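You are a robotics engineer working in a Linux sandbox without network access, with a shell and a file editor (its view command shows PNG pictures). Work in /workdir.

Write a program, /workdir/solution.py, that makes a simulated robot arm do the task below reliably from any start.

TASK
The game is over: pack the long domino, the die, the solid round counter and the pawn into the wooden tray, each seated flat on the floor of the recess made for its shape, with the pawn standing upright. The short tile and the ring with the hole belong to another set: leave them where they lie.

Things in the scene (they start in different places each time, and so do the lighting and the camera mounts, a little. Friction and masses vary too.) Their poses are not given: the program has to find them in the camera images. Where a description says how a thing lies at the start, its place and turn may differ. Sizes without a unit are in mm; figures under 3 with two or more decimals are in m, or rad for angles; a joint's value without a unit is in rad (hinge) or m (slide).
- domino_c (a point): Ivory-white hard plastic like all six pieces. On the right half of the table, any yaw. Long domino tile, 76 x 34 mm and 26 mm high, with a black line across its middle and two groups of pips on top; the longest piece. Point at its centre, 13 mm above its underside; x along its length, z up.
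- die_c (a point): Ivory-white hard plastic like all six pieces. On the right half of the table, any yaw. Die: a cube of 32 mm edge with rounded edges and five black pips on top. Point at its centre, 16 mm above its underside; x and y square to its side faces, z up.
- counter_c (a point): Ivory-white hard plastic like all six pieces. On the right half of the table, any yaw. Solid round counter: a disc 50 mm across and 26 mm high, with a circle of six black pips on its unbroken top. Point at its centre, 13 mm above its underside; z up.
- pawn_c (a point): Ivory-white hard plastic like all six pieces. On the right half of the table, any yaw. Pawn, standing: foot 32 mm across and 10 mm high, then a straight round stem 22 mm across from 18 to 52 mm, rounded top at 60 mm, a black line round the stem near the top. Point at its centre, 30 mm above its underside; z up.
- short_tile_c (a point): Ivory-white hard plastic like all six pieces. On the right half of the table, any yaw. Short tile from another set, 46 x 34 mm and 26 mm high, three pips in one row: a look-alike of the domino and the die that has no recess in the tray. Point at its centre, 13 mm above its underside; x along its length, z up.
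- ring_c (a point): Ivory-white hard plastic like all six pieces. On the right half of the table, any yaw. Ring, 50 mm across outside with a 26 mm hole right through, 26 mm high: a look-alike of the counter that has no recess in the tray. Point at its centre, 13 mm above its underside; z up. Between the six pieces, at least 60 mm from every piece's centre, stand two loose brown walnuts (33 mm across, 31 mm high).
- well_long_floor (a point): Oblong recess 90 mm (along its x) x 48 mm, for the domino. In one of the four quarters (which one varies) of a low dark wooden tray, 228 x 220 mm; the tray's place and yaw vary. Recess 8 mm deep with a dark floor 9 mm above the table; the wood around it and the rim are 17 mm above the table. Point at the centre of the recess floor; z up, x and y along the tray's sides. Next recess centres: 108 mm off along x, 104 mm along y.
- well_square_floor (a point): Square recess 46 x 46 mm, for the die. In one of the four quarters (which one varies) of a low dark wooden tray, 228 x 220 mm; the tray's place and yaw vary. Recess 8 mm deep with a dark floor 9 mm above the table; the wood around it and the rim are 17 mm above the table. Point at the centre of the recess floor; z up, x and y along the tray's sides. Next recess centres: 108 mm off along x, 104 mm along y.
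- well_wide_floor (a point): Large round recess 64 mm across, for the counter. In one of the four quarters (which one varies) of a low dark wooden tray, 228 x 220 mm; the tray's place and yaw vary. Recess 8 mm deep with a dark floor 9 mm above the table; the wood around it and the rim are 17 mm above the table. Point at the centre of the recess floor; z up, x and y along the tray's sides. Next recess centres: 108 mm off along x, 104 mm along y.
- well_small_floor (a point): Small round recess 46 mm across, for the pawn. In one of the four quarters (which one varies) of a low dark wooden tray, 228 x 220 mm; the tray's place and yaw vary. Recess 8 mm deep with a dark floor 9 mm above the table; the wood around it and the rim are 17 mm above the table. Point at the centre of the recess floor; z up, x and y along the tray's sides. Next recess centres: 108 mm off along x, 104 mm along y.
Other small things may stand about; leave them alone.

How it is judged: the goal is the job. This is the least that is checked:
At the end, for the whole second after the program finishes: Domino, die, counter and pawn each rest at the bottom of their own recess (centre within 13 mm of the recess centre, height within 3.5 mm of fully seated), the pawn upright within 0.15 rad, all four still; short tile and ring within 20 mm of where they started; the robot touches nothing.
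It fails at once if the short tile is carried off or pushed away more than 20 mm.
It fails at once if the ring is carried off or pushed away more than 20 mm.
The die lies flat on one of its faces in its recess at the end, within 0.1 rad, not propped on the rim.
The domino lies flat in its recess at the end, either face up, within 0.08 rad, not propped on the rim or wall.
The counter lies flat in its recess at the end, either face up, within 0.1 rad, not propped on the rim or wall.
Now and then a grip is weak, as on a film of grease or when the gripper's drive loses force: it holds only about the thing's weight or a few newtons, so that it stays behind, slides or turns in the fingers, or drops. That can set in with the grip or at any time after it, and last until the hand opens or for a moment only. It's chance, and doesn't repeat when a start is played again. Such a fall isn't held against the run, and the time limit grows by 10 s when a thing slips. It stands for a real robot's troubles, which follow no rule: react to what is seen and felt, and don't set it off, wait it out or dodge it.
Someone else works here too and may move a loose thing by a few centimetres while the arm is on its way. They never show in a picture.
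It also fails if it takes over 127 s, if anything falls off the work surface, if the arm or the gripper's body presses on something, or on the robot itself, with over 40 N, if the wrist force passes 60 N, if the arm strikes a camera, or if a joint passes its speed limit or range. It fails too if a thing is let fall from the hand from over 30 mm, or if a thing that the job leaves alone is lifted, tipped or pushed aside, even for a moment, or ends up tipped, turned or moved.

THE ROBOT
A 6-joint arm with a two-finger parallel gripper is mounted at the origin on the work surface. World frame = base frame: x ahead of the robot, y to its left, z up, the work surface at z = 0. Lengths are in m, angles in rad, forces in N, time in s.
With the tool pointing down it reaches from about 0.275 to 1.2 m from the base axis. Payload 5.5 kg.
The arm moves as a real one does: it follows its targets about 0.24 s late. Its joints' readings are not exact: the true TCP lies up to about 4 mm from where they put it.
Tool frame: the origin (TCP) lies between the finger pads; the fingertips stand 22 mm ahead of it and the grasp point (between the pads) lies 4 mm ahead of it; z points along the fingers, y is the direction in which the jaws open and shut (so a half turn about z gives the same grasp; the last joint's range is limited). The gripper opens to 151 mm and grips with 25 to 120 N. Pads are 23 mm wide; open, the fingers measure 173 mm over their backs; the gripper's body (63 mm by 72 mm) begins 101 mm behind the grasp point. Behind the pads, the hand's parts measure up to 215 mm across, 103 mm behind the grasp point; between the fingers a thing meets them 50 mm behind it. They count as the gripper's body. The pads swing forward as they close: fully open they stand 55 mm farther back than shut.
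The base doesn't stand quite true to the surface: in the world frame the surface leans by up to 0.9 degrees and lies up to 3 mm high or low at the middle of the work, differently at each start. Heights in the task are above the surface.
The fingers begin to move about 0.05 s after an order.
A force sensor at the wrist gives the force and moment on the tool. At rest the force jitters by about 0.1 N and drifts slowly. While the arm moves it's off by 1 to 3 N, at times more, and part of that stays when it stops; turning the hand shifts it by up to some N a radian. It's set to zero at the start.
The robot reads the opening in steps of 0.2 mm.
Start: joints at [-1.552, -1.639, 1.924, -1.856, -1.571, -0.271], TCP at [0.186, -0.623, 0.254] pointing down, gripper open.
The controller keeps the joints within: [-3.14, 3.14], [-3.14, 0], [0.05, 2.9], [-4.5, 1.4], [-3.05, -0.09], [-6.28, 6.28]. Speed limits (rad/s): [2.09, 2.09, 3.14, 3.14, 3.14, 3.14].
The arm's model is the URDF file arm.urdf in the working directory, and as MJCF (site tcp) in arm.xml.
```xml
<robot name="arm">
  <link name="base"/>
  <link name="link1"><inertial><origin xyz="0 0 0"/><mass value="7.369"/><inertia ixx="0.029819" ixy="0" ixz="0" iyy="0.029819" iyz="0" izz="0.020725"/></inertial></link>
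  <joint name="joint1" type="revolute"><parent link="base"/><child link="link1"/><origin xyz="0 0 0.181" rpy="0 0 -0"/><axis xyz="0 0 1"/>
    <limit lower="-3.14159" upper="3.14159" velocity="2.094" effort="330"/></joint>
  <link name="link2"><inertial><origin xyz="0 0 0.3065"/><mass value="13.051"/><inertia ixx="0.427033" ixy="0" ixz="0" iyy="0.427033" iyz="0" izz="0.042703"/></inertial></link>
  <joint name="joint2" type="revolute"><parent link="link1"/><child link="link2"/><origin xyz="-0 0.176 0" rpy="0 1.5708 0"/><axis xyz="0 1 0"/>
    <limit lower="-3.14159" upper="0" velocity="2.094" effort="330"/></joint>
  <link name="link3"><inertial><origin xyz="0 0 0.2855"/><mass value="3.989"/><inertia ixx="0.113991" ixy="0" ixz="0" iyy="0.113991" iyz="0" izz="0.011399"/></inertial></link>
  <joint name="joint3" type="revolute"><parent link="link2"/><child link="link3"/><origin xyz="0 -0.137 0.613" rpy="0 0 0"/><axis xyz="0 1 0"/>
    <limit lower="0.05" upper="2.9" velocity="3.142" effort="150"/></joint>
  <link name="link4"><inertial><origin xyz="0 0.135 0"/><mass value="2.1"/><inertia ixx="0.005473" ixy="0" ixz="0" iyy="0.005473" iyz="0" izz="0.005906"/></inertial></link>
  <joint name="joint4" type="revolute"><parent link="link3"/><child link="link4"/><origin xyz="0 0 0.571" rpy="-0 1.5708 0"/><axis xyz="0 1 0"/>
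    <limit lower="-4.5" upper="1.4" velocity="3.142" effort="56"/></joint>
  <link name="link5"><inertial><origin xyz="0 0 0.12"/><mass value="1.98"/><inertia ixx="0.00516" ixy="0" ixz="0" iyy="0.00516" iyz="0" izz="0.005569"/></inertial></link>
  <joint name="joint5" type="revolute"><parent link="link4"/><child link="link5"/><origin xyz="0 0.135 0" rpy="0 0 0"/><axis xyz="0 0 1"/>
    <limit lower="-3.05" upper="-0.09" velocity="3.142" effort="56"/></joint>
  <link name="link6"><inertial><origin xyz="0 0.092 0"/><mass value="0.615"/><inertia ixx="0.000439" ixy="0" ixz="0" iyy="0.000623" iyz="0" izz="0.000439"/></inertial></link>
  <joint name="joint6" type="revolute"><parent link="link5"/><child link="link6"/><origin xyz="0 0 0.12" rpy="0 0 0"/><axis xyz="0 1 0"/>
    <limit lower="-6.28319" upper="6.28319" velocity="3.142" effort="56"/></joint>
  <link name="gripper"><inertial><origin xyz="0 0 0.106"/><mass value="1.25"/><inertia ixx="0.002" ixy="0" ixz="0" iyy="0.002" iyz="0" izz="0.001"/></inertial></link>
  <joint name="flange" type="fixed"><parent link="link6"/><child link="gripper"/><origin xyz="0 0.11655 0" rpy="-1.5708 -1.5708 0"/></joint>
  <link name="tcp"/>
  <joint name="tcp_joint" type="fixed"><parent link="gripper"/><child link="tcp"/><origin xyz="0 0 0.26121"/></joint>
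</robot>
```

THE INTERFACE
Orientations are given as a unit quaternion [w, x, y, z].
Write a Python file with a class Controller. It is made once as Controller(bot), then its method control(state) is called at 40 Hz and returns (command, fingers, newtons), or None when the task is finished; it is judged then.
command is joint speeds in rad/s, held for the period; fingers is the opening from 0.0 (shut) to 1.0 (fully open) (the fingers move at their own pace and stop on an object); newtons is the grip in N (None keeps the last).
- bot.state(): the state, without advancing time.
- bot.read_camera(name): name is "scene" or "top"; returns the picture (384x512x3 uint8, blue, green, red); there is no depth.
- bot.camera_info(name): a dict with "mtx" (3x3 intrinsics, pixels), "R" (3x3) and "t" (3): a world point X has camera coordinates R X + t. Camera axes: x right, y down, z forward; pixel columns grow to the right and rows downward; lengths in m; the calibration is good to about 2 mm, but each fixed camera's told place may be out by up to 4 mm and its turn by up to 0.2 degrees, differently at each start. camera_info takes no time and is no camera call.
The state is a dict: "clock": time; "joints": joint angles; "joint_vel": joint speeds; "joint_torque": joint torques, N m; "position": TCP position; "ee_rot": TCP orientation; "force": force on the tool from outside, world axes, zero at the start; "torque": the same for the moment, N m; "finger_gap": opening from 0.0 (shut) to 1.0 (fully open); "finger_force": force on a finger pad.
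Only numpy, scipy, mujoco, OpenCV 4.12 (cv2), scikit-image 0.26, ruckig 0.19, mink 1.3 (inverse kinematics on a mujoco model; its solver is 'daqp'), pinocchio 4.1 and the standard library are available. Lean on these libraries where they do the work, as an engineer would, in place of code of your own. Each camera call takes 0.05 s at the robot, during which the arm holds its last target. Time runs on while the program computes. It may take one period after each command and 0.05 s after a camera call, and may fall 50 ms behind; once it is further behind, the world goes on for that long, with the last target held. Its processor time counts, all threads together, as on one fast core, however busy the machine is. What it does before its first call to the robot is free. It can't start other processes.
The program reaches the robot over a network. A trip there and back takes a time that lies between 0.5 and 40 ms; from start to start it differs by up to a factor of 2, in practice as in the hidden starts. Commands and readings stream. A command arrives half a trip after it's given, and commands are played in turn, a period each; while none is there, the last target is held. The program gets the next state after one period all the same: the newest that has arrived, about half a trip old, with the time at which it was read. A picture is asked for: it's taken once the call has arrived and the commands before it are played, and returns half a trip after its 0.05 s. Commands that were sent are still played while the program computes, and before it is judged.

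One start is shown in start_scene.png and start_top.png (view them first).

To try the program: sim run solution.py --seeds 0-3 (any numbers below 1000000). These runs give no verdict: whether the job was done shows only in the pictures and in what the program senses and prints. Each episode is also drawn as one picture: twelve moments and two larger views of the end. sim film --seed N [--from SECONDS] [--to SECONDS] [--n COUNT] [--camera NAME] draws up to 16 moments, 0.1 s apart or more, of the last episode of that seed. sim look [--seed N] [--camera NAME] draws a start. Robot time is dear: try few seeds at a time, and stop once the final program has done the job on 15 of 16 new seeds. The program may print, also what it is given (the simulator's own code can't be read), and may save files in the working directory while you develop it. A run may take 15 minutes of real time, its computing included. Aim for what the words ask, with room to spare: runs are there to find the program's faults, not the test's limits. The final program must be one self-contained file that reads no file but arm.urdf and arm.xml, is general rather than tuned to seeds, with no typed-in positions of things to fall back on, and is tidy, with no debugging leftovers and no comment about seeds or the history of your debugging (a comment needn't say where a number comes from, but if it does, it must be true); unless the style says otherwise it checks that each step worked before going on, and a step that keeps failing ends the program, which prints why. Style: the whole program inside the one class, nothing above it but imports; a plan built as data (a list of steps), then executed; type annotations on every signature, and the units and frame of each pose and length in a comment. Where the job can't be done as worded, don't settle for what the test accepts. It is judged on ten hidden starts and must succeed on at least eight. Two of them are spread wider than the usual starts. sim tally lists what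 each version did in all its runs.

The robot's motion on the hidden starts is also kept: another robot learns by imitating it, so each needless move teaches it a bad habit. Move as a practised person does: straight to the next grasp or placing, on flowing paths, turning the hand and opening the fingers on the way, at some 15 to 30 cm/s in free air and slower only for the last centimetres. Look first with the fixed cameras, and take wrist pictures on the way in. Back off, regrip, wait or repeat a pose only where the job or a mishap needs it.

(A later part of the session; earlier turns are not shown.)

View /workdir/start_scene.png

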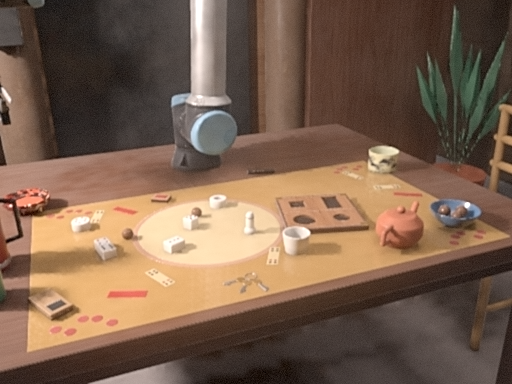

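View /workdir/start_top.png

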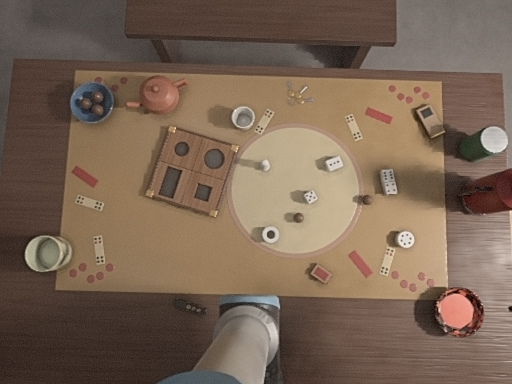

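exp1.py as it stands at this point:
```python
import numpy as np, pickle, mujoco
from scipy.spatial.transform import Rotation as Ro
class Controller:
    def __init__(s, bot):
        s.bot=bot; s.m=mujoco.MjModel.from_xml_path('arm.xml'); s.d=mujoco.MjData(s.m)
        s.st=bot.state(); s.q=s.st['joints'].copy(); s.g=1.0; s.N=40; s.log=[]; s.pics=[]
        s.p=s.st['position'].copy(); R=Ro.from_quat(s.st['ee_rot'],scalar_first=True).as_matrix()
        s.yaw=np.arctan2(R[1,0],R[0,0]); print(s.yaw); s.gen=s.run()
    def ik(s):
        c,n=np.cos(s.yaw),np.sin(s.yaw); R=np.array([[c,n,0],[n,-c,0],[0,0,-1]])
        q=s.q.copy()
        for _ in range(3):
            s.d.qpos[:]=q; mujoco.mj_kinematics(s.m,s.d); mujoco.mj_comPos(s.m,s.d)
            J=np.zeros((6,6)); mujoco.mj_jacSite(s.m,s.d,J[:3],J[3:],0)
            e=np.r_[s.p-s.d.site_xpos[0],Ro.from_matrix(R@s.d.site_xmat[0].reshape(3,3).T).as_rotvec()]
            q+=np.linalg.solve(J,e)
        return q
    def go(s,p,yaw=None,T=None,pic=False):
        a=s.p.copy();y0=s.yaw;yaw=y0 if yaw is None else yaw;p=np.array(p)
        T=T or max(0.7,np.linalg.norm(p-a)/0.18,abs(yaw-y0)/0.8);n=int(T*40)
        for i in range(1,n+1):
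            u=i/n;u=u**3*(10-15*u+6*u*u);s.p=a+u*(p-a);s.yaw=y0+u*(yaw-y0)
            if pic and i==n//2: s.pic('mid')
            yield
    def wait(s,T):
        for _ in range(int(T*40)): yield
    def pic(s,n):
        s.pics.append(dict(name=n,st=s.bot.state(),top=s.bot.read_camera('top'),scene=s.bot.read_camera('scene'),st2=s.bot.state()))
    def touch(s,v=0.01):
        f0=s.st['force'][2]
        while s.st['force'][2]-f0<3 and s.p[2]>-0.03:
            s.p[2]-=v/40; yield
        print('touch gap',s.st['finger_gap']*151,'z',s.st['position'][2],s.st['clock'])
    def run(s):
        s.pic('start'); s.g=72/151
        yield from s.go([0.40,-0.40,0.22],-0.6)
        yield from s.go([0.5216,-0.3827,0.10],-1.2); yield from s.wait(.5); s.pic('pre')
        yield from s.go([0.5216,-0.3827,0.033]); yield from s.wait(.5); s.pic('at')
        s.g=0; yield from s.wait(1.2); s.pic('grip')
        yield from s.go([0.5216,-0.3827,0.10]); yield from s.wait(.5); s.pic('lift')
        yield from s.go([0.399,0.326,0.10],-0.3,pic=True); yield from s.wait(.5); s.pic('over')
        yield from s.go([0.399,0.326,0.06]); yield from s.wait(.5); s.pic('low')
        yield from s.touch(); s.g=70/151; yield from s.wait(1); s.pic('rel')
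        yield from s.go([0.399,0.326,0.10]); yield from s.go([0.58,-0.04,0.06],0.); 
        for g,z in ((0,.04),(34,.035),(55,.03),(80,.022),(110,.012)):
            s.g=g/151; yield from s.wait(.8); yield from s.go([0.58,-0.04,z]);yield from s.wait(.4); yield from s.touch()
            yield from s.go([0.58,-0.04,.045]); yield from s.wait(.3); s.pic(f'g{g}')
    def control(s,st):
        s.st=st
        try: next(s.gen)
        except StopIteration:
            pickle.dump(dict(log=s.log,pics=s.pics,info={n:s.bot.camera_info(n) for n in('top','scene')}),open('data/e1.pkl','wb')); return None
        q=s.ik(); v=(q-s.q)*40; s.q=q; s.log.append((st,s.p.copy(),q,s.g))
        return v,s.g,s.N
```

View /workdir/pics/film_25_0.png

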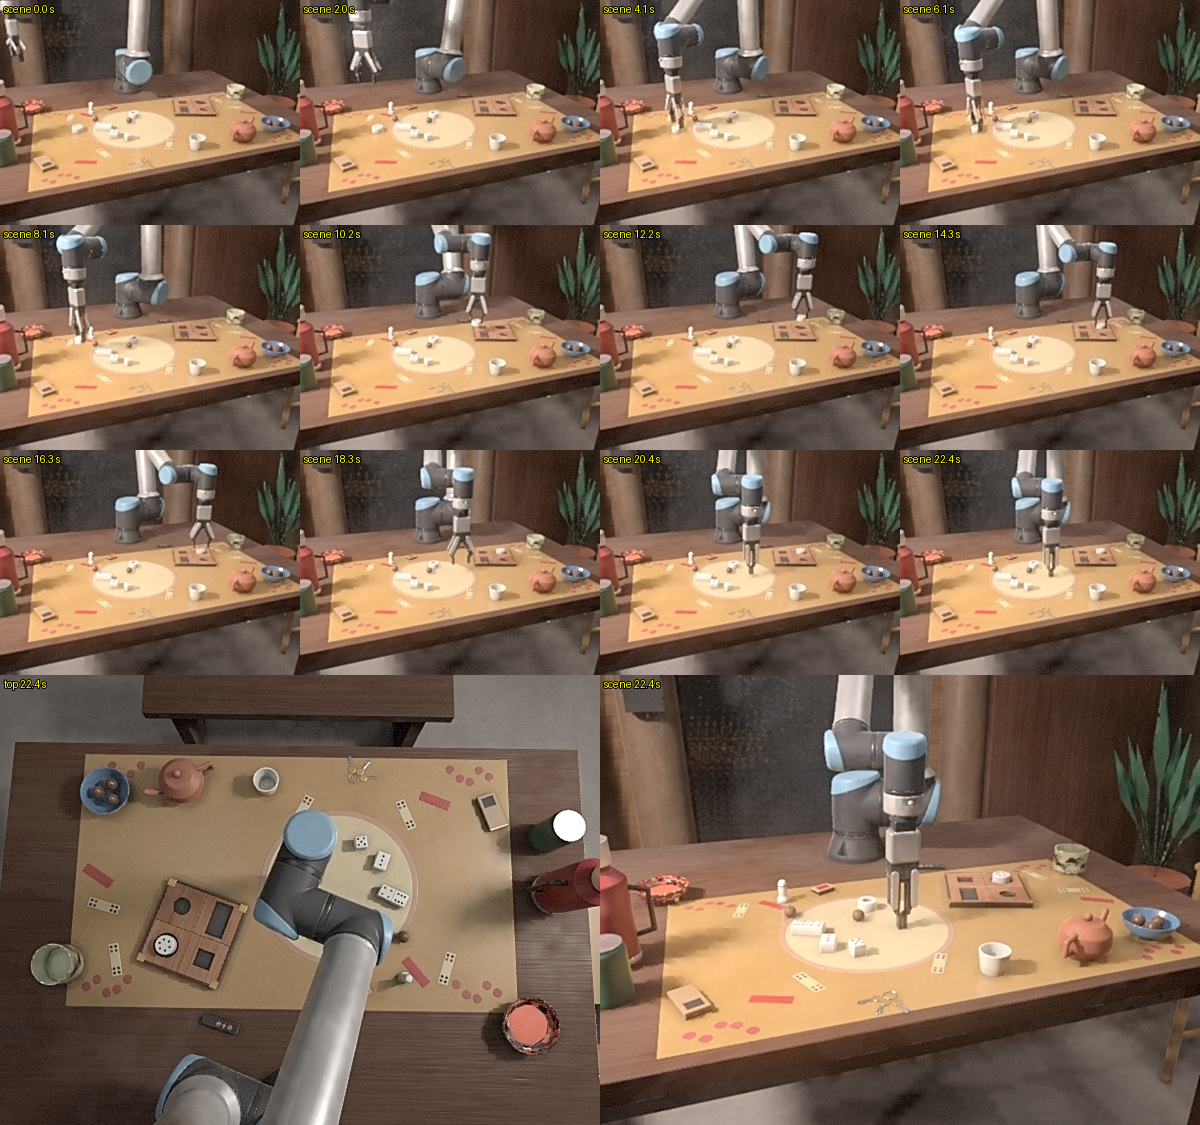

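```bash
cd /workdir; python - <<'E'
s=open('exp1.py').read()
s=s.replace("s.st['clock'])\n    def run","s.st['clock'])\n        s.p[2]=s.st['position'][2]+(0 if v>0.005 else 0.001); yield from s.wait(.5)\n    def run")
s=s.replace("((0,.04),(34,.035),(55,.03),(80,.022),(110,.012))","((0,.030),(34,.030),(55,.028),(80,.023),(110,.012))").replace("yield from s.touch()\n            yield","yield from s.touch(.004)\n            yield")
s=s.replace("s.st2","s.st2").replace("st2=s.bot.state()))","st2=s.bot.state()))\n        pickle.dump(dict(log=s.log,pics=s.pics,info={n:s.bot.camera_info(n) for n in('top','scene')}),open('data/e1.pkl','wb'))")
s=s.replace("s.go([0.399,0.326,0.06])","s.go([0.399,0.326,0.055])")
open('exp1.py','w').write(s)
E
sim run exp1.py --seeds 0
cat > v2.py <<'E'
import pickle,cv2,numpy as np
import matplotlib; matplotlib.use('Agg')
E
python v2.py
cat > v2.py <<'E'
import pickle,cv2,numpy as np
E=pickle.load(open('data/e1.pkl','rb'))
rows=[]
for cam in('top','scene'):
  I=E['info'][cam];r=[]
  for p in E['pics'][1:11]:
    u=I['mtx']@(I['R']@p['st']['position']+I['t']);u=u[:2]/u[2]
    c=cv2.getRectSubPix(p[cam],(64,64),(float(round(u[0]))+.5,float(round(u[1]))+.5));c=cv2.resize(c,None,fx=6,fy=6,interpolation=cv2.INTER_CUBIC)
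    cv2.circle(c,(int((u[0]-round(u[0])+31.5)*6),int((u[1]-round(u[1])+31.5)*6)),2,(0,0,255),-1);cv2.putText(c,p['name'],(5,20),0,.7,(0,255,255));r.append(c)
  rows+=[np.hstack(r[:5]),np.hstack(r[5:])]
cv2.imwrite('pics/a.png',np.vstack(rows))
cv2.imwrite('pics/b.png',np.vstack([np.hstack([E['pics'][i]['top'] for i in k]) for k in((1,4),(5,7))]))
L=E['log']
for st,p,q,g in L[::1]:
    t=st['clock']
    if 5.9<t<8.2 or 14<t<16.5: print(f"{t:.3f} cz={p[2]*1e3:.1f} z={st['position'][2]*1e3:.2f} g={g*151:.0f} gap={st['finger_gap']*151:.1f} ff={st['finger_force']:.1f}",st['force'].round(2),st['torque'].round(3))
E
python v2.py
```

View /workdir/pics/a.png

View /workdir/pics/b.png

```text
seed 0: ran (46.1 s, 0.17 s of it while the program computed)
  peaks (forces smoothed over 0.04 s; joint_speed as a share of its limit): {'wrist_N': 12.4, 'joint_speed': 0.43}
  printed:
    -1.28099807682684
    touch gap 47.624078249336876 z 0.04824305389088306 14.1667
    touch gap 0.0 z 0.02663438815445936 21.725
    touch gap 33.98301061007958 z 0.024857180828147765 26.75
    touch gap 55.04290450928383 z 0.021853649992293743 32.025
    touch gap 79.93187002652522 z 0.016048187369645365 37.5083
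    touch gap 110.08580901856766 z 0.004852678174024491 43.0833
seed 0 drawn, picture: /workdir/pics/film_26_0.png
1 run
6.008 cz=33.2 z=33.50 g=0 gap=47.6 ff=41.4 [-1.21  1.38  7.56] [ 0.494  0.371 -0.002]
6.033 cz=33.7 z=33.50 g=0 gap=47.6 ff=41.4 [-1.1   1.33  7.53] [0.481 0.379 0.001]
6.058 cz=34.6 z=33.50 g=0 gap=47.6 ff=41.4 [-1.09  1.3   7.49] [ 0.466  0.367 -0.005]
6.083 cz=35.9 z=33.51 g=0 gap=47.6 ff=41.4 [-0.91  1.18  6.81] [ 0.39   0.302 -0.017]
6.108 cz=37.7 z=33.53 g=0 gap=47.6 ff=41.3 [-0.35  0.37  5.23] [0.115 0.069 0.006]
6.133 cz=39.9 z=33.57 g=0 gap=47.6 ff=41.0 [ 0.32 -0.62  1.79] [-0.209 -0.244 -0.002]
6.158 cz=42.7 z=33.63 g=0 gap=47.6 ff=41.4 [-0.16 -0.05 -0.68] [-0.036 -0.042 -0.009]
6.183 cz=45.9 z=33.74 g=0 gap=47.6 ff=41.4 [-0.3   0.18 -1.37] [0.037 0.002 0.013]
6.208 cz=49.5 z=34.04 g=0 gap=47.6 ff=41.4 [-0.39 -0.11 -1.67] [0.035 0.003 0.006]
6.233 cz=53.4 z=34.60 g=0 gap=47.6 ff=41.5 [-0.59 -0.24 -1.8 ] [ 0.035 -0.008  0.003]
6.258 cz=57.6 z=35.44 g=0 gap=47.6 ff=41.5 [-0.79 -0.26 -1.87] [0.023 0.007 0.003]
6.283 cz=62.0 z=36.58 g=0 gap=47.6 ff=41.5 [-0.98  0.13 -1.95] [ 0.023 -0.003  0.006]
6.308 cz=66.5 z=38.04 g=0 gap=47.6 ff=41.5 [-0.99 -0.21 -2.03] [0.03  0.008 0.009]
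6.333 cz=71.0 z=39.83 g=0 gap=47.6 ff=41.5 [-0.81 -0.21 -1.29] [ 0.038 -0.004  0.002]
6.358 cz=75.4 z=41.94 g=0 gap=47.6 ff=41.5 [-0.25 -0.13 -1.91] [ 0.018 -0.013  0.004]
6.383 cz=79.6 z=44.36 g=0 gap=47.6 ff=41.5 [-0.27 -0.25 -1.82] [ 0.014 -0.004  0.013]
6.408 cz=83.5 z=47.08 g=0 gap=47.6 ff=41.5 [-0.48  0.09 -1.92] [0.019 0.018 0.006]
6.433 cz=87.1 z=50.07 g=0 gap=47.6 ff=41.5 [-0.85  0.09 -2.18] [ 0.02  -0.001  0.018]
6.458 cz=90.3 z=53.29 g=0 gap=47.6 ff=41.5 [-0.4  -0.03 -2.01] [ 0.027 -0.001 -0.001]
6.483 cz=93.1 z=56.69 g=0 gap=47.6 ff=41.5 [-1.12 -0.43 -1.41] [ 0.015 -0.007 -0.002]
6.508 cz=95.3 z=60.21 g=0 gap=47.6 ff=41.5 [-2.06 -0.44 -1.7 ] [ 0.026 -0.011  0.012]
6.533 cz=97.1 z=63.81 g=0 gap=47.6 ff=41.5 [-1.41 -0.9  -0.92] [ 0.021 -0.028  0.007]
6.558 cz=98.4 z=67.41 g=0 gap=47.6 ff=41.5 [-1.99 -1.34 -1.13] [0.028 0.007 0.017]
6.583 cz=99.3 z=70.97 g=0 gap=47.6 ff=41.5 [-1.03 -0.55 -0.9 ] [0.024 0.011 0.004]
6.608 cz=99.8 z=74.41 g=0 gap=47.6 ff=41.5 [-0.69 -0.1  -0.63] [ 0.008  0.003 -0.002]
6.633 cz=100.0 z=77.69 g=0 gap=47.6 ff=41.5 [-0.36  0.1  -0.42] [ 0.015  0.001 -0.001]
6.658 cz=100.0 z=80.75 g=0 gap=47.6 ff=41.5 [ 1.32  0.3  -0.23] [ 0.039 -0.023  0.001]
6.683 cz=100.0 z=83.56 g=0 gap=47.6 ff=41.5 [1.13 0.01 0.46] [ 0.029  0.012 -0.001]
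6.708 cz=100.0 z=86.08 g=0 gap=47.6 ff=41.5 [0.99 0.24 0.69] [ 0.015 -0.02   0.003]
6.733 cz=100.0 z=88.31 g=0 gap=47.6 ff=41.5 [-0.39 -0.33  0.14] [ 0.015 -0.006 -0.003]
6.758 cz=100.0 z=90.23 g=0 gap=47.6 ff=41.5 [-0.55 -0.08  0.14] [ 0.02   0.018 -0.005]
6.783 cz=100.0 z=91.88 g=0 gap=47.6 ff=41.5 [-0.66 -0.3  -0.37] [ 0.016  0.02  -0.012]
6.808 cz=100.0 z=93.27 g=0 gap=47.6 ff=41.5 [-0.15 -0.36 -0.48] [0.03  0.004 0.011]
6.833 cz=100.0 z=94.43 g=0 gap=47.6 ff=41.5 [ 0.06 -0.11 -0.29] [ 0.018  0.004 -0.004]
6.858 cz=100.0 z=95.40 g=0 gap=47.6 ff=41.5 [ 0.03  0.13 -0.11] [ 0.037 -0.008 -0.013]
6.883 cz=100.0 z=96.21 g=0 gap=47.6 ff=41.5 [0.16 0.41 0.1 ] [ 0.016 -0.014  0.003]
6.908 cz=100.0 z=96.88 g=0 gap=47.6 ff=41.5 [-0.61  0.59 -0.03] [ 0.031  0.004 -0.003]
6.933 cz=100.0 z=97.43 g=0 gap=47.6 ff=41.5 [-0.19  0.4  -0.13] [ 0.021 -0.002  0.01 ]
6.958 cz=100.0 z=97.88 g=0 gap=47.6 ff=41.5 [-0.53  0.05 -0.48] [0.028 0.017 0.004]
6.983 cz=100.0 z=98.25 g=0 gap=47.6 ff=41.5 [-0.33  0.31 -0.52] [0.018 0.017 0.007]
7.008 cz=100.0 z=98.56 g=0 gap=47.6 ff=41.5 [-0.39  0.02 -0.69] [0.045 0.018 0.006]
7.033 cz=100.0 z=98.81 g=0 gap=47.6 ff=41.5 [-0.06 -0.29 -0.98] [0.011 0.007 0.004]
7.058 cz=100.0 z=99.01 g=0 gap=47.6 ff=41.5 [-0.4   0.09 -0.82] [0.023 0.005 0.001]
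7.083 cz=100.0 z=99.18 g=0 gap=47.6 ff=41.5 [-0.18  0.18 -0.92] [0.035 0.003 0.009]
7.108 cz=100.0 z=99.32 g=0 gap=47.6 ff=41.5 [-0.49  0.43 -0.85] [ 0.026 -0.023  0.   ]
7.133 cz=100.0 z=99.44 g=0 gap=47.6 ff=41.5 [-0.51  0.33 -0.73] [ 0.014  0.016 -0.003]
7.158 cz=100.0 z=99.53 g=0 gap=47.6 ff=41.5 [-0.24  0.53 -0.51] [ 0.029  0.007 -0.   ]
7.183 cz=100.0 z=99.60 g=0 gap=47.6 ff=41.5 [-0.45  0.48 -0.77] [0.034 0.012 0.006]
7.317 cz=100.0 z=99.82 g=0 gap=47.6 ff=41.5 [-0.12  0.25 -1.05] [ 0.029 -0.004 -0.001]
7.342 cz=100.0 z=99.84 g=0 gap=47.6 ff=41.5 [-0.07  0.15 -1.04] [ 0.033  0.    -0.001]
7.367 cz=100.0 z=99.85 g=0 gap=47.6 ff=41.5 [-0.18  0.33 -1.11] [0.029 0.005 0.002]
7.392 cz=100.0 z=99.87 g=0 gap=47.6 ff=41.5 [-0.18  0.25 -0.9 ] [ 0.023 -0.011  0.01 ]
7.417 cz=100.0 z=99.88 g=0 gap=47.6 ff=41.5 [-0.29  0.24 -1.16] [0.024 0.    0.002]
7.442 cz=100.0 z=99.89 g=0 gap=47.6 ff=41.5 [-0.22  0.22 -1.15] [ 0.018  0.011 -0.003]
7.467 cz=100.0 z=99.89 g=0 gap=47.6 ff=41.5 [-0.12  0.1  -1.06] [ 0.018 -0.017 -0.011]
7.492 cz=100.0 z=99.90 g=0 gap=47.6 ff=41.5 [-0.1   0.22 -0.97] [ 0.028 -0.015  0.008]
7.517 cz=100.0 z=99.91 g=0 gap=47.6 ff=41.5 [-0.    0.17 -1.03] [-0.004 -0.026  0.006]
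7.542 cz=100.0 z=99.91 g=0 gap=47.6 ff=41.5 [ 0.09  0.5  -1.02] [ 0.016 -0.006  0.016]
7.567 cz=100.0 z=99.91 g=0 gap=47.6 ff=41.5 [ 0.05  0.27 -1.06] [ 0.006 -0.023  0.006]
7.592 cz=100.0 z=99.92 g=0 gap=47.6 ff=41.5 [ 0.05  0.19 -1.18] [ 0.006 -0.024  0.001]
7.617 cz=100.0 z=99.92 g=0 gap=47.6 ff=41.5 [ 0.05  0.21 -1.15] [ 0.003 -0.024  0.014]
7.642 cz=100.0 z=99.92 g=0 gap=47.6 ff=41.5 [ 0.06  0.14 -1.12] [-0.019 -0.005  0.011]
7.667 cz=100.0 z=99.92 g=0 gap=47.6 ff=41.5 [-0.09  0.25 -1.43] [ 0.018 -0.013  0.01 ]
7.692 cz=100.0 z=99.93 g=0 gap=47.6 ff=41.5 [-0.06  0.33 -0.91] [-0.019 -0.017  0.003]
7.717 cz=100.0 z=99.93 g=0 gap=47.6 ff=41.5 [ 0.13  0.32 -1.26] [-0.007 -0.015  0.006]
7.742 cz=100.0 z=99.93 g=0 gap=47.6 ff=41.5 [-0.09  0.37 -1.06] [-0.009 -0.008  0.004]
7.767 cz=100.0 z=99.93 g=0 gap=47.6 ff=41.5 [-0.04  0.22 -1.07] [-0.019 -0.037 -0.006]
7.792 cz=100.0 z=99.93 g=0 gap=47.6 ff=41.5 [ 0.11  0.43 -0.95] [-0.01  -0.023 -0.003]
7.817 cz=100.0 z=99.93 g=0 gap=47.6 ff=41.5 [ 0.18  0.18 -1.04] [-0.042 -0.015  0.012]
7.842 cz=100.0 z=99.93 g=0 gap=47.6 ff=41.5 [ 0.23 -0.03 -0.67] [-0.044 -0.015  0.009]
7.867 cz=100.0 z=99.93 g=0 gap=47.6 ff=41.5 [ 0.27 -0.12 -0.38] [-0.047 -0.035 -0.004]
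7.892 cz=100.0 z=99.94 g=0 gap=47.6 ff=41.5 [ 0.37  0.25 -0.52] [-0.046 -0.016  0.005]
7.917 cz=100.0 z=99.94 g=0 gap=47.6 ff=41.5 [-0.12  1.01 -0.39] [-0.046 -0.012 -0.008]
7.942 cz=100.0 z=99.94 g=0 gap=47.6 ff=41.5 [-0.42 -0.07 -0.53] [-0.041 -0.019  0.   ]
7.967 cz=100.0 z=99.95 g=0 gap=47.6 ff=41.5 [-0.27 -0.32 -0.65] [-0.061 -0.004  0.011]
7.992 cz=100.0 z=99.95 g=0 gap=47.6 ff=41.5 [-1.07 -0.89 -0.95] [-0.063 -0.023  0.008]
8.017 cz=100.0 z=99.95 g=0 gap=47.6 ff=41.5 [-0.34 -0.8  -1.06] [-0.055 -0.029  0.016]
8.042 cz=100.0 z=99.95 g=0 gap=47.6 ff=41.5 [-0.12 -0.01 -1.18] [-0.058 -0.021  0.012]
8.067 cz=100.0 z=99.96 g=0 gap=47.6 ff=41.5 [-0.55  0.48 -0.88] [-0.057 -0.017 -0.009]
8.092 cz=100.0 z=99.97 g=0 gap=47.6 ff=41.5 [-0.3   0.16 -0.4 ] [-0.041 -0.015  0.013]
8.117 cz=100.0 z=99.97 g=0 gap=47.6 ff=41.5 [-0.59 -0.15 -0.55] [-0.056 -0.014 -0.007]
8.142 cz=100.0 z=99.98 g=0 gap=47.6 ff=41.5 [-0.98 -0.74 -0.8 ] [-0.068 -0.025 -0.007]
8.167 cz=100.0 z=99.99 g=0 gap=47.6 ff=41.5 [-1.13 -0.49 -0.59] [-0.063 -0.016  0.011]
8.192 cz=100.0 z=99.98 g=0 gap=47.6 ff=41.5 [-0.3   0.39 -0.58] [-0.069 -0.012  0.012]
14.017 cz=47.2 z=49.74 g=0 gap=47.6 ff=41.5 [-1.11  0.13 -0.6 ] [0.071 0.043 0.032]
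14.042 cz=47.0 z=49.49 g=0 gap=47.6 ff=41.5 [-1.    0.4  -0.75] [0.056 0.038 0.008]
14.067 cz=46.7 z=49.24 g=0 gap=47.6 ff=41.5 [-0.94  0.45 -0.57] [0.053 0.024 0.005]
14.092 cz=46.5 z=48.99 g=0 gap=47.6 ff=41.5 [-1.24  0.19 -0.54] [ 0.036  0.032 -0.006]
14.117 cz=46.2 z=48.74 g=0 gap=47.6 ff=41.5 [-0.81 -0.01 -0.58] [0.037 0.026 0.003]
14.142 cz=46.0 z=48.49 g=0 gap=47.6 ff=41.5 [-0.88  0.33 -1.02] [ 0.051  0.029 -0.007]
14.167 cz=48.2 z=48.24 g=0 gap=47.6 ff=42.1 [-3.32 -0.36  6.1 ] [-0.081  0.818  0.013]
14.192 cz=48.2 z=48.12 g=0 gap=47.6 ff=42.5 [-3.57 -1.54 11.21] [-0.385  0.991  0.019]
14.217 cz=48.2 z=48.08 g=0 gap=47.6 ff=42.7 [-3.85 -1.75 13.67] [-0.43   1.164  0.03 ]
14.242 cz=48.2 z=48.07 g=0 gap=47.6 ff=42.8 [-3.93 -1.6  13.75] [-0.399  1.126  0.035]
14.267 cz=48.2 z=48.09 g=0 gap=47.6 ff=42.6 [-3.79 -1.61 12.03] [-0.357  1.017  0.026]
14.292 cz=48.2 z=48.11 g=0 gap=47.6 ff=42.4 [-3.25 -1.12 10.47] [-0.318  0.885  0.016]
14.317 cz=48.2 z=48.14 g=0 gap=47.6 ff=42.2 [-2.35 -0.68  8.29] [-0.129  0.467  0.034]
14.342 cz=48.2 z=48.17 g=0 gap=47.6 ff=42.0 [-1.26 -0.26  5.85] [0.066 0.074 0.006]
14.367 cz=48.2 z=48.20 g=0 gap=47.6 ff=41.8 [-0.4   0.3   3.87] [ 0.229 -0.279 -0.009]
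14.392 cz=48.2 z=48.22 g=0 gap=47.6 ff=41.7 [-0.11  0.32  2.73] [ 0.244 -0.331 -0.012]
14.417 cz=48.2 z=48.23 g=0 gap=47.6 ff=41.7 [-0.1   0.37  2.44] [ 0.23  -0.282 -0.004]
14.442 cz=48.2 z=48.24 g=0 gap=47.6 ff=41.7 [-0.23  0.27  1.87] [ 0.218 -0.248 -0.012]
14.467 cz=48.2 z=48.25 g=0 gap=47.6 ff=41.6 [-0.26  0.12  1.86] [ 0.212 -0.227  0.002]
14.492 cz=48.2 z=48.26 g=0 gap=47.6 ff=41.6 [-0.36  0.21  1.58] [ 0.181 -0.199 -0.   ]
14.517 cz=48.2 z=48.26 g=0 gap=47.6 ff=41.6 [-0.51  0.21  1.41] [ 0.164 -0.165 -0.008]
14.542 cz=48.2 z=48.27 g=0 gap=47.6 ff=41.6 [-0.51 -0.    1.14] [ 0.163 -0.165  0.   ]
14.567 cz=48.2 z=48.27 g=0 gap=47.6 ff=41.6 [-0.57 -0.08  1.17] [ 0.146 -0.161 -0.007]
14.592 cz=48.2 z=48.28 g=0 gap=47.6 ff=41.6 [-0.58  0.12  0.72] [ 0.135 -0.112 -0.006]
14.617 cz=48.2 z=48.28 g=0 gap=47.6 ff=41.6 [-0.58 -0.08  0.74] [ 0.132 -0.128 -0.003]
14.642 cz=48.2 z=48.28 g=0 gap=47.6 ff=41.5 [-0.64 -0.19  0.48] [ 0.125 -0.106  0.001]
14.667 cz=48.2 z=48.29 g=70 gap=47.6 ff=41.5 [-0.61 -0.1   0.62] [ 0.125 -0.114 -0.002]
14.692 cz=48.2 z=48.29 g=70 gap=47.6 ff=41.5 [-0.65 -0.01  0.44] [ 0.119 -0.107 -0.007]
14.717 cz=48.2 z=48.29 g=70 gap=47.6 ff=41.5 [-0.63 -0.12  0.51] [ 0.124 -0.096  0.005]
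14.742 cz=48.2 z=48.27 g=70 gap=50.3 ff=0.2 [-1.16 -0.38 -0.55] [0.014 0.073 0.013]
14.767 cz=48.2 z=48.23 g=70 gap=54.1 ff=0.0 [-0.88 -0.14  0.09] [ 0.029  0.052 -0.   ]
14.792 cz=48.2 z=48.23 g=70 gap=57.9 ff=0.0 [-0.97 -0.22  0.07] [0.02  0.043 0.008]
14.817 cz=48.2 z=48.23 g=70 gap=62.0 ff=0.0 [-0.94 -0.19  0.04] [0.035 0.046 0.012]
14.842 cz=48.2 z=48.23 g=70 gap=66.1 ff=0.0 [-0.94 -0.28  0.05] [0.034 0.042 0.009]
14.867 cz=48.2 z=48.23 g=70 gap=69.2 ff=0.0 [-0.94 -0.1  -0.04] [0.03  0.023 0.01 ]
14.892 cz=48.2 z=48.24 g=70 gap=69.9 ff=0.0 [-0.91 -0.18  0.14] [0.034 0.033 0.02 ]
14.917 cz=48.2 z=48.24 g=70 gap=69.9 ff=0.0 [-0.78 -0.28 -0.1 ] [0.056 0.028 0.003]
14.942 cz=48.2 z=48.24 g=70 gap=69.9 ff=0.0 [-0.89 -0.34 -0.11] [0.029 0.031 0.012]
14.967 cz=48.2 z=48.24 g=70 gap=69.9 ff=0.0 [-0.88 -0.23 -0.02] [ 0.037  0.039 -0.004]
14.992 cz=48.2 z=48.24 g=70 gap=69.9 ff=0.0 [-0.71 -0.14 -0.06] [0.032 0.037 0.01 ]
15.017 cz=48.2 z=48.24 g=70 gap=69.9 ff=0.0 [-0.99 -0.22 -0.09] [0.034 0.022 0.011]
15.042 cz=48.2 z=48.24 g=70 gap=69.9 ff=0.0 [-0.95 -0.18 -0.15] [0.031 0.036 0.004]
15.067 cz=48.2 z=48.24 g=70 gap=69.9 ff=0.0 [-0.91 -0.13 -0.13] [0.03  0.031 0.015]
15.092 cz=48.2 z=48.24 g=70 gap=69.9 ff=0.0 [-0.92 -0.16  0.  ] [ 0.034  0.021 -0.002]
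15.117 cz=48.2 z=48.24 g=70 gap=69.9 ff=0.0 [-0.86 -0.24 -0.16] [ 0.047  0.031 -0.01 ]
15.142 cz=48.2 z=48.24 g=70 gap=69.9 ff=0.0 [-0.91 -0.13 -0.18] [0.03  0.043 0.009]
15.167 cz=48.2 z=48.24 g=70 gap=69.9 ff=0.0 [-0.93 -0.18 -0.03] [ 0.033  0.03  -0.003]
15.192 cz=48.2 z=48.24 g=70 gap=69.9 ff=0.0 [-0.81 -0.07 -0.11] [0.035 0.04  0.005]
15.217 cz=48.2 z=48.24 g=70 gap=69.9 ff=0.0 [-0.83 -0.19 -0.12] [0.024 0.024 0.013]
15.242 cz=48.2 z=48.24 g=70 gap=69.9 ff=0.0 [-0.75 -0.13 -0.04] [0.039 0.034 0.001]
15.267 cz=48.2 z=48.24 g=70 gap=69.9 ff=0.0 [-0.81 -0.25 -0.01] [0.042 0.029 0.018]
15.292 cz=48.2 z=48.24 g=70 gap=69.9 ff=0.0 [-0.91 -0.05 -0.08] [ 0.03   0.034 -0.002]
15.317 cz=48.2 z=48.24 g=70 gap=69.9 ff=0.0 [-0.78 -0.26  0.01] [ 0.042  0.036 -0.   ]
15.342 cz=48.2 z=48.24 g=70 gap=69.9 ff=0.0 [-0.94 -0.2  -0.07] [0.028 0.041 0.015]
15.367 cz=48.2 z=48.25 g=70 gap=69.9 ff=0.0 [-0.94 -0.09 -0.15] [ 0.019  0.025 -0.004]
15.392 cz=48.2 z=48.24 g=70 gap=69.9 ff=0.0 [-0.9  -0.22 -0.05] [0.037 0.032 0.005]
15.417 cz=48.2 z=48.24 g=70 gap=69.9 ff=0.0 [-1.09 -0.24 -0.09] [0.034 0.027 0.018]
15.442 cz=48.2 z=48.24 g=70 gap=69.9 ff=0.0 [-0.95 -0.19 -0.02] [ 0.049  0.033 -0.005]
15.467 cz=48.2 z=48.24 g=70 gap=69.9 ff=0.0 [-0.81 -0.25 -0.1 ] [0.023 0.033 0.015]
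15.492 cz=48.2 z=48.24 g=70 gap=69.9 ff=0.0 [-0.88 -0.23 -0.14] [0.022 0.047 0.008]
15.517 cz=48.2 z=48.24 g=70 gap=69.9 ff=0.0 [-0.96 -0.34 -0.05] [0.041 0.038 0.013]
15.542 cz=48.2 z=48.24 g=70 gap=69.9 ff=0.0 [-0.86 -0.21 -0.05] [0.011 0.027 0.014]
15.567 cz=48.2 z=48.24 g=70 gap=69.9 ff=0.0 [-0.82 -0.18 -0.07] [0.018 0.049 0.01 ]
15.592 cz=48.2 z=48.24 g=70 gap=69.9 ff=0.0 [-0.99 -0.25  0.06] [0.025 0.033 0.013]
15.617 cz=48.2 z=48.24 g=70 gap=69.9 ff=0.0 [-0.81 -0.27  0.02] [ 0.032  0.04  -0.007]
15.642 cz=48.2 z=48.25 g=70 gap=69.9 ff=0.0 [-0.85 -0.27 -0.08] [0.035 0.022 0.004]
15.667 cz=48.3 z=48.24 g=70 gap=69.9 ff=0.0 [-0.88 -0.23 -0.13] [0.021 0.025 0.004]
15.800 cz=48.4 z=48.25 g=70 gap=69.9 ff=0.0 [-0.9  -0.2  -0.11] [0.028 0.039 0.   ]
15.825 cz=48.8 z=48.24 g=70 gap=69.9 ff=0.0 [-0.86 -0.23 -0.18] [0.043 0.021 0.01 ]
15.850 cz=49.4 z=48.24 g=70 gap=69.9 ff=0.0 [-0.84 -0.12  0.02] [ 0.023  0.022 -0.012]
15.875 cz=50.5 z=48.25 g=70 gap=69.9 ff=0.0 [-0.8  -0.23  0.02] [ 0.034  0.034 -0.007]
15.900 cz=51.8 z=48.27 g=70 gap=69.9 ff=0.0 [-0.73 -0.18 -0.26] [ 0.032  0.03  -0.004]
15.925 cz=53.6 z=48.32 g=70 gap=69.9 ff=0.0 [-0.75 -0.04 -0.51] [0.036 0.027 0.012]
15.950 cz=55.7 z=48.44 g=70 gap=69.9 ff=0.0 [-0.75  0.08 -0.35] [0.035 0.026 0.017]
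15.975 cz=58.2 z=48.63 g=70 gap=69.9 ff=0.0 [-0.82  0.22 -0.53] [ 0.053  0.035 -0.01 ]
16.000 cz=61.0 z=48.97 g=70 gap=69.9 ff=0.0 [-0.83 -0.03 -0.22] [ 0.043  0.015 -0.002]
16.025 cz=64.0 z=49.47 g=70 gap=69.9 ff=0.0 [-0.59 -0.51 -0.52] [0.026 0.024 0.002]
16.050 cz=67.3 z=50.16 g=70 gap=69.9 ff=0.0 [-0.78 -0.57 -0.61] [0.052 0.032 0.   ]
16.075 cz=70.7 z=51.07 g=70 gap=69.9 ff=0.0 [-0.39 -0.19 -0.55] [0.047 0.018 0.008]
16.100 cz=74.1 z=52.21 g=70 gap=69.9 ff=0.0 [-0.41 -0.05 -0.85] [0.047 0.024 0.011]
16.125 cz=77.6 z=53.59 g=70 gap=69.9 ff=0.0 [-0.61 -0.08 -1.13] [ 0.056  0.037 -0.002]
16.150 cz=81.0 z=55.22 g=70 gap=69.9 ff=0.0 [-0.29 -0.07 -1.48] [ 0.034  0.029 -0.001]
16.175 cz=84.2 z=57.10 g=70 gap=69.9 ff=0.0 [-0.85 -0.19 -0.74] [ 0.029  0.029 -0.01 ]
16.200 cz=87.2 z=59.21 g=70 gap=69.9 ff=0.0 [-0.89 -0.71 -1.36] [ 0.036  0.034 -0.001]
16.225 cz=90.0 z=61.51 g=70 gap=69.9 ff=0.0 [-0.33 -0.33 -0.82] [0.052 0.027 0.025]
16.250 cz=92.5 z=63.99 g=70 gap=69.9 ff=0.0 [-0.44 -0.96 -0.46] [0.027 0.021 0.004]
16.275 cz=94.6 z=66.62 g=70 gap=69.9 ff=0.0 [-0.38 -0.71 -0.86] [0.037 0.021 0.007]
16.300 cz=96.4 z=69.34 g=70 gap=69.9 ff=0.0 [-0.58 -0.98 -0.58] [0.023 0.037 0.007]
16.325 cz=97.8 z=72.11 g=70 gap=69.9 ff=0.0 [-0.32 -0.23  0.03] [ 0.041  0.033 -0.005]
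16.350 cz=98.8 z=74.89 g=70 gap=69.9 ff=0.0 [-0.82 -0.93 -0.01] [0.043 0.042 0.004]
16.375 cz=99.5 z=77.63 g=70 gap=69.9 ff=0.0 [-1.26 -0.99 -0.02] [0.036 0.022 0.01 ]
16.400 cz=99.8 z=80.28 g=70 gap=69.9 ff=0.0 [-1.89 -0.9   0.68] [0.022 0.037 0.003]
16.425 cz=100.0 z=82.81 g=70 gap=69.9 ff=0.0 [-1.69 -1.16  0.47] [0.037 0.022 0.002]
16.450 cz=100.0 z=85.17 g=70 gap=69.9 ff=0.0 [-1.49 -0.7   0.58] [ 0.031 -0.003  0.005]
16.475 cz=100.0 z=87.33 g=70 gap=69.9 ff=0.0 [-0.74  0.07  0.51] [0.045 0.014 0.024]
Traceback (most recent call last):
  File "/workdir/v2.py", line 2, in <module>
    import matplotlib; matplotlib.use('Agg')
    ^^^^^^^^^^^^^^^^^
ModuleNotFoundError: No module named 'matplotlib'
```

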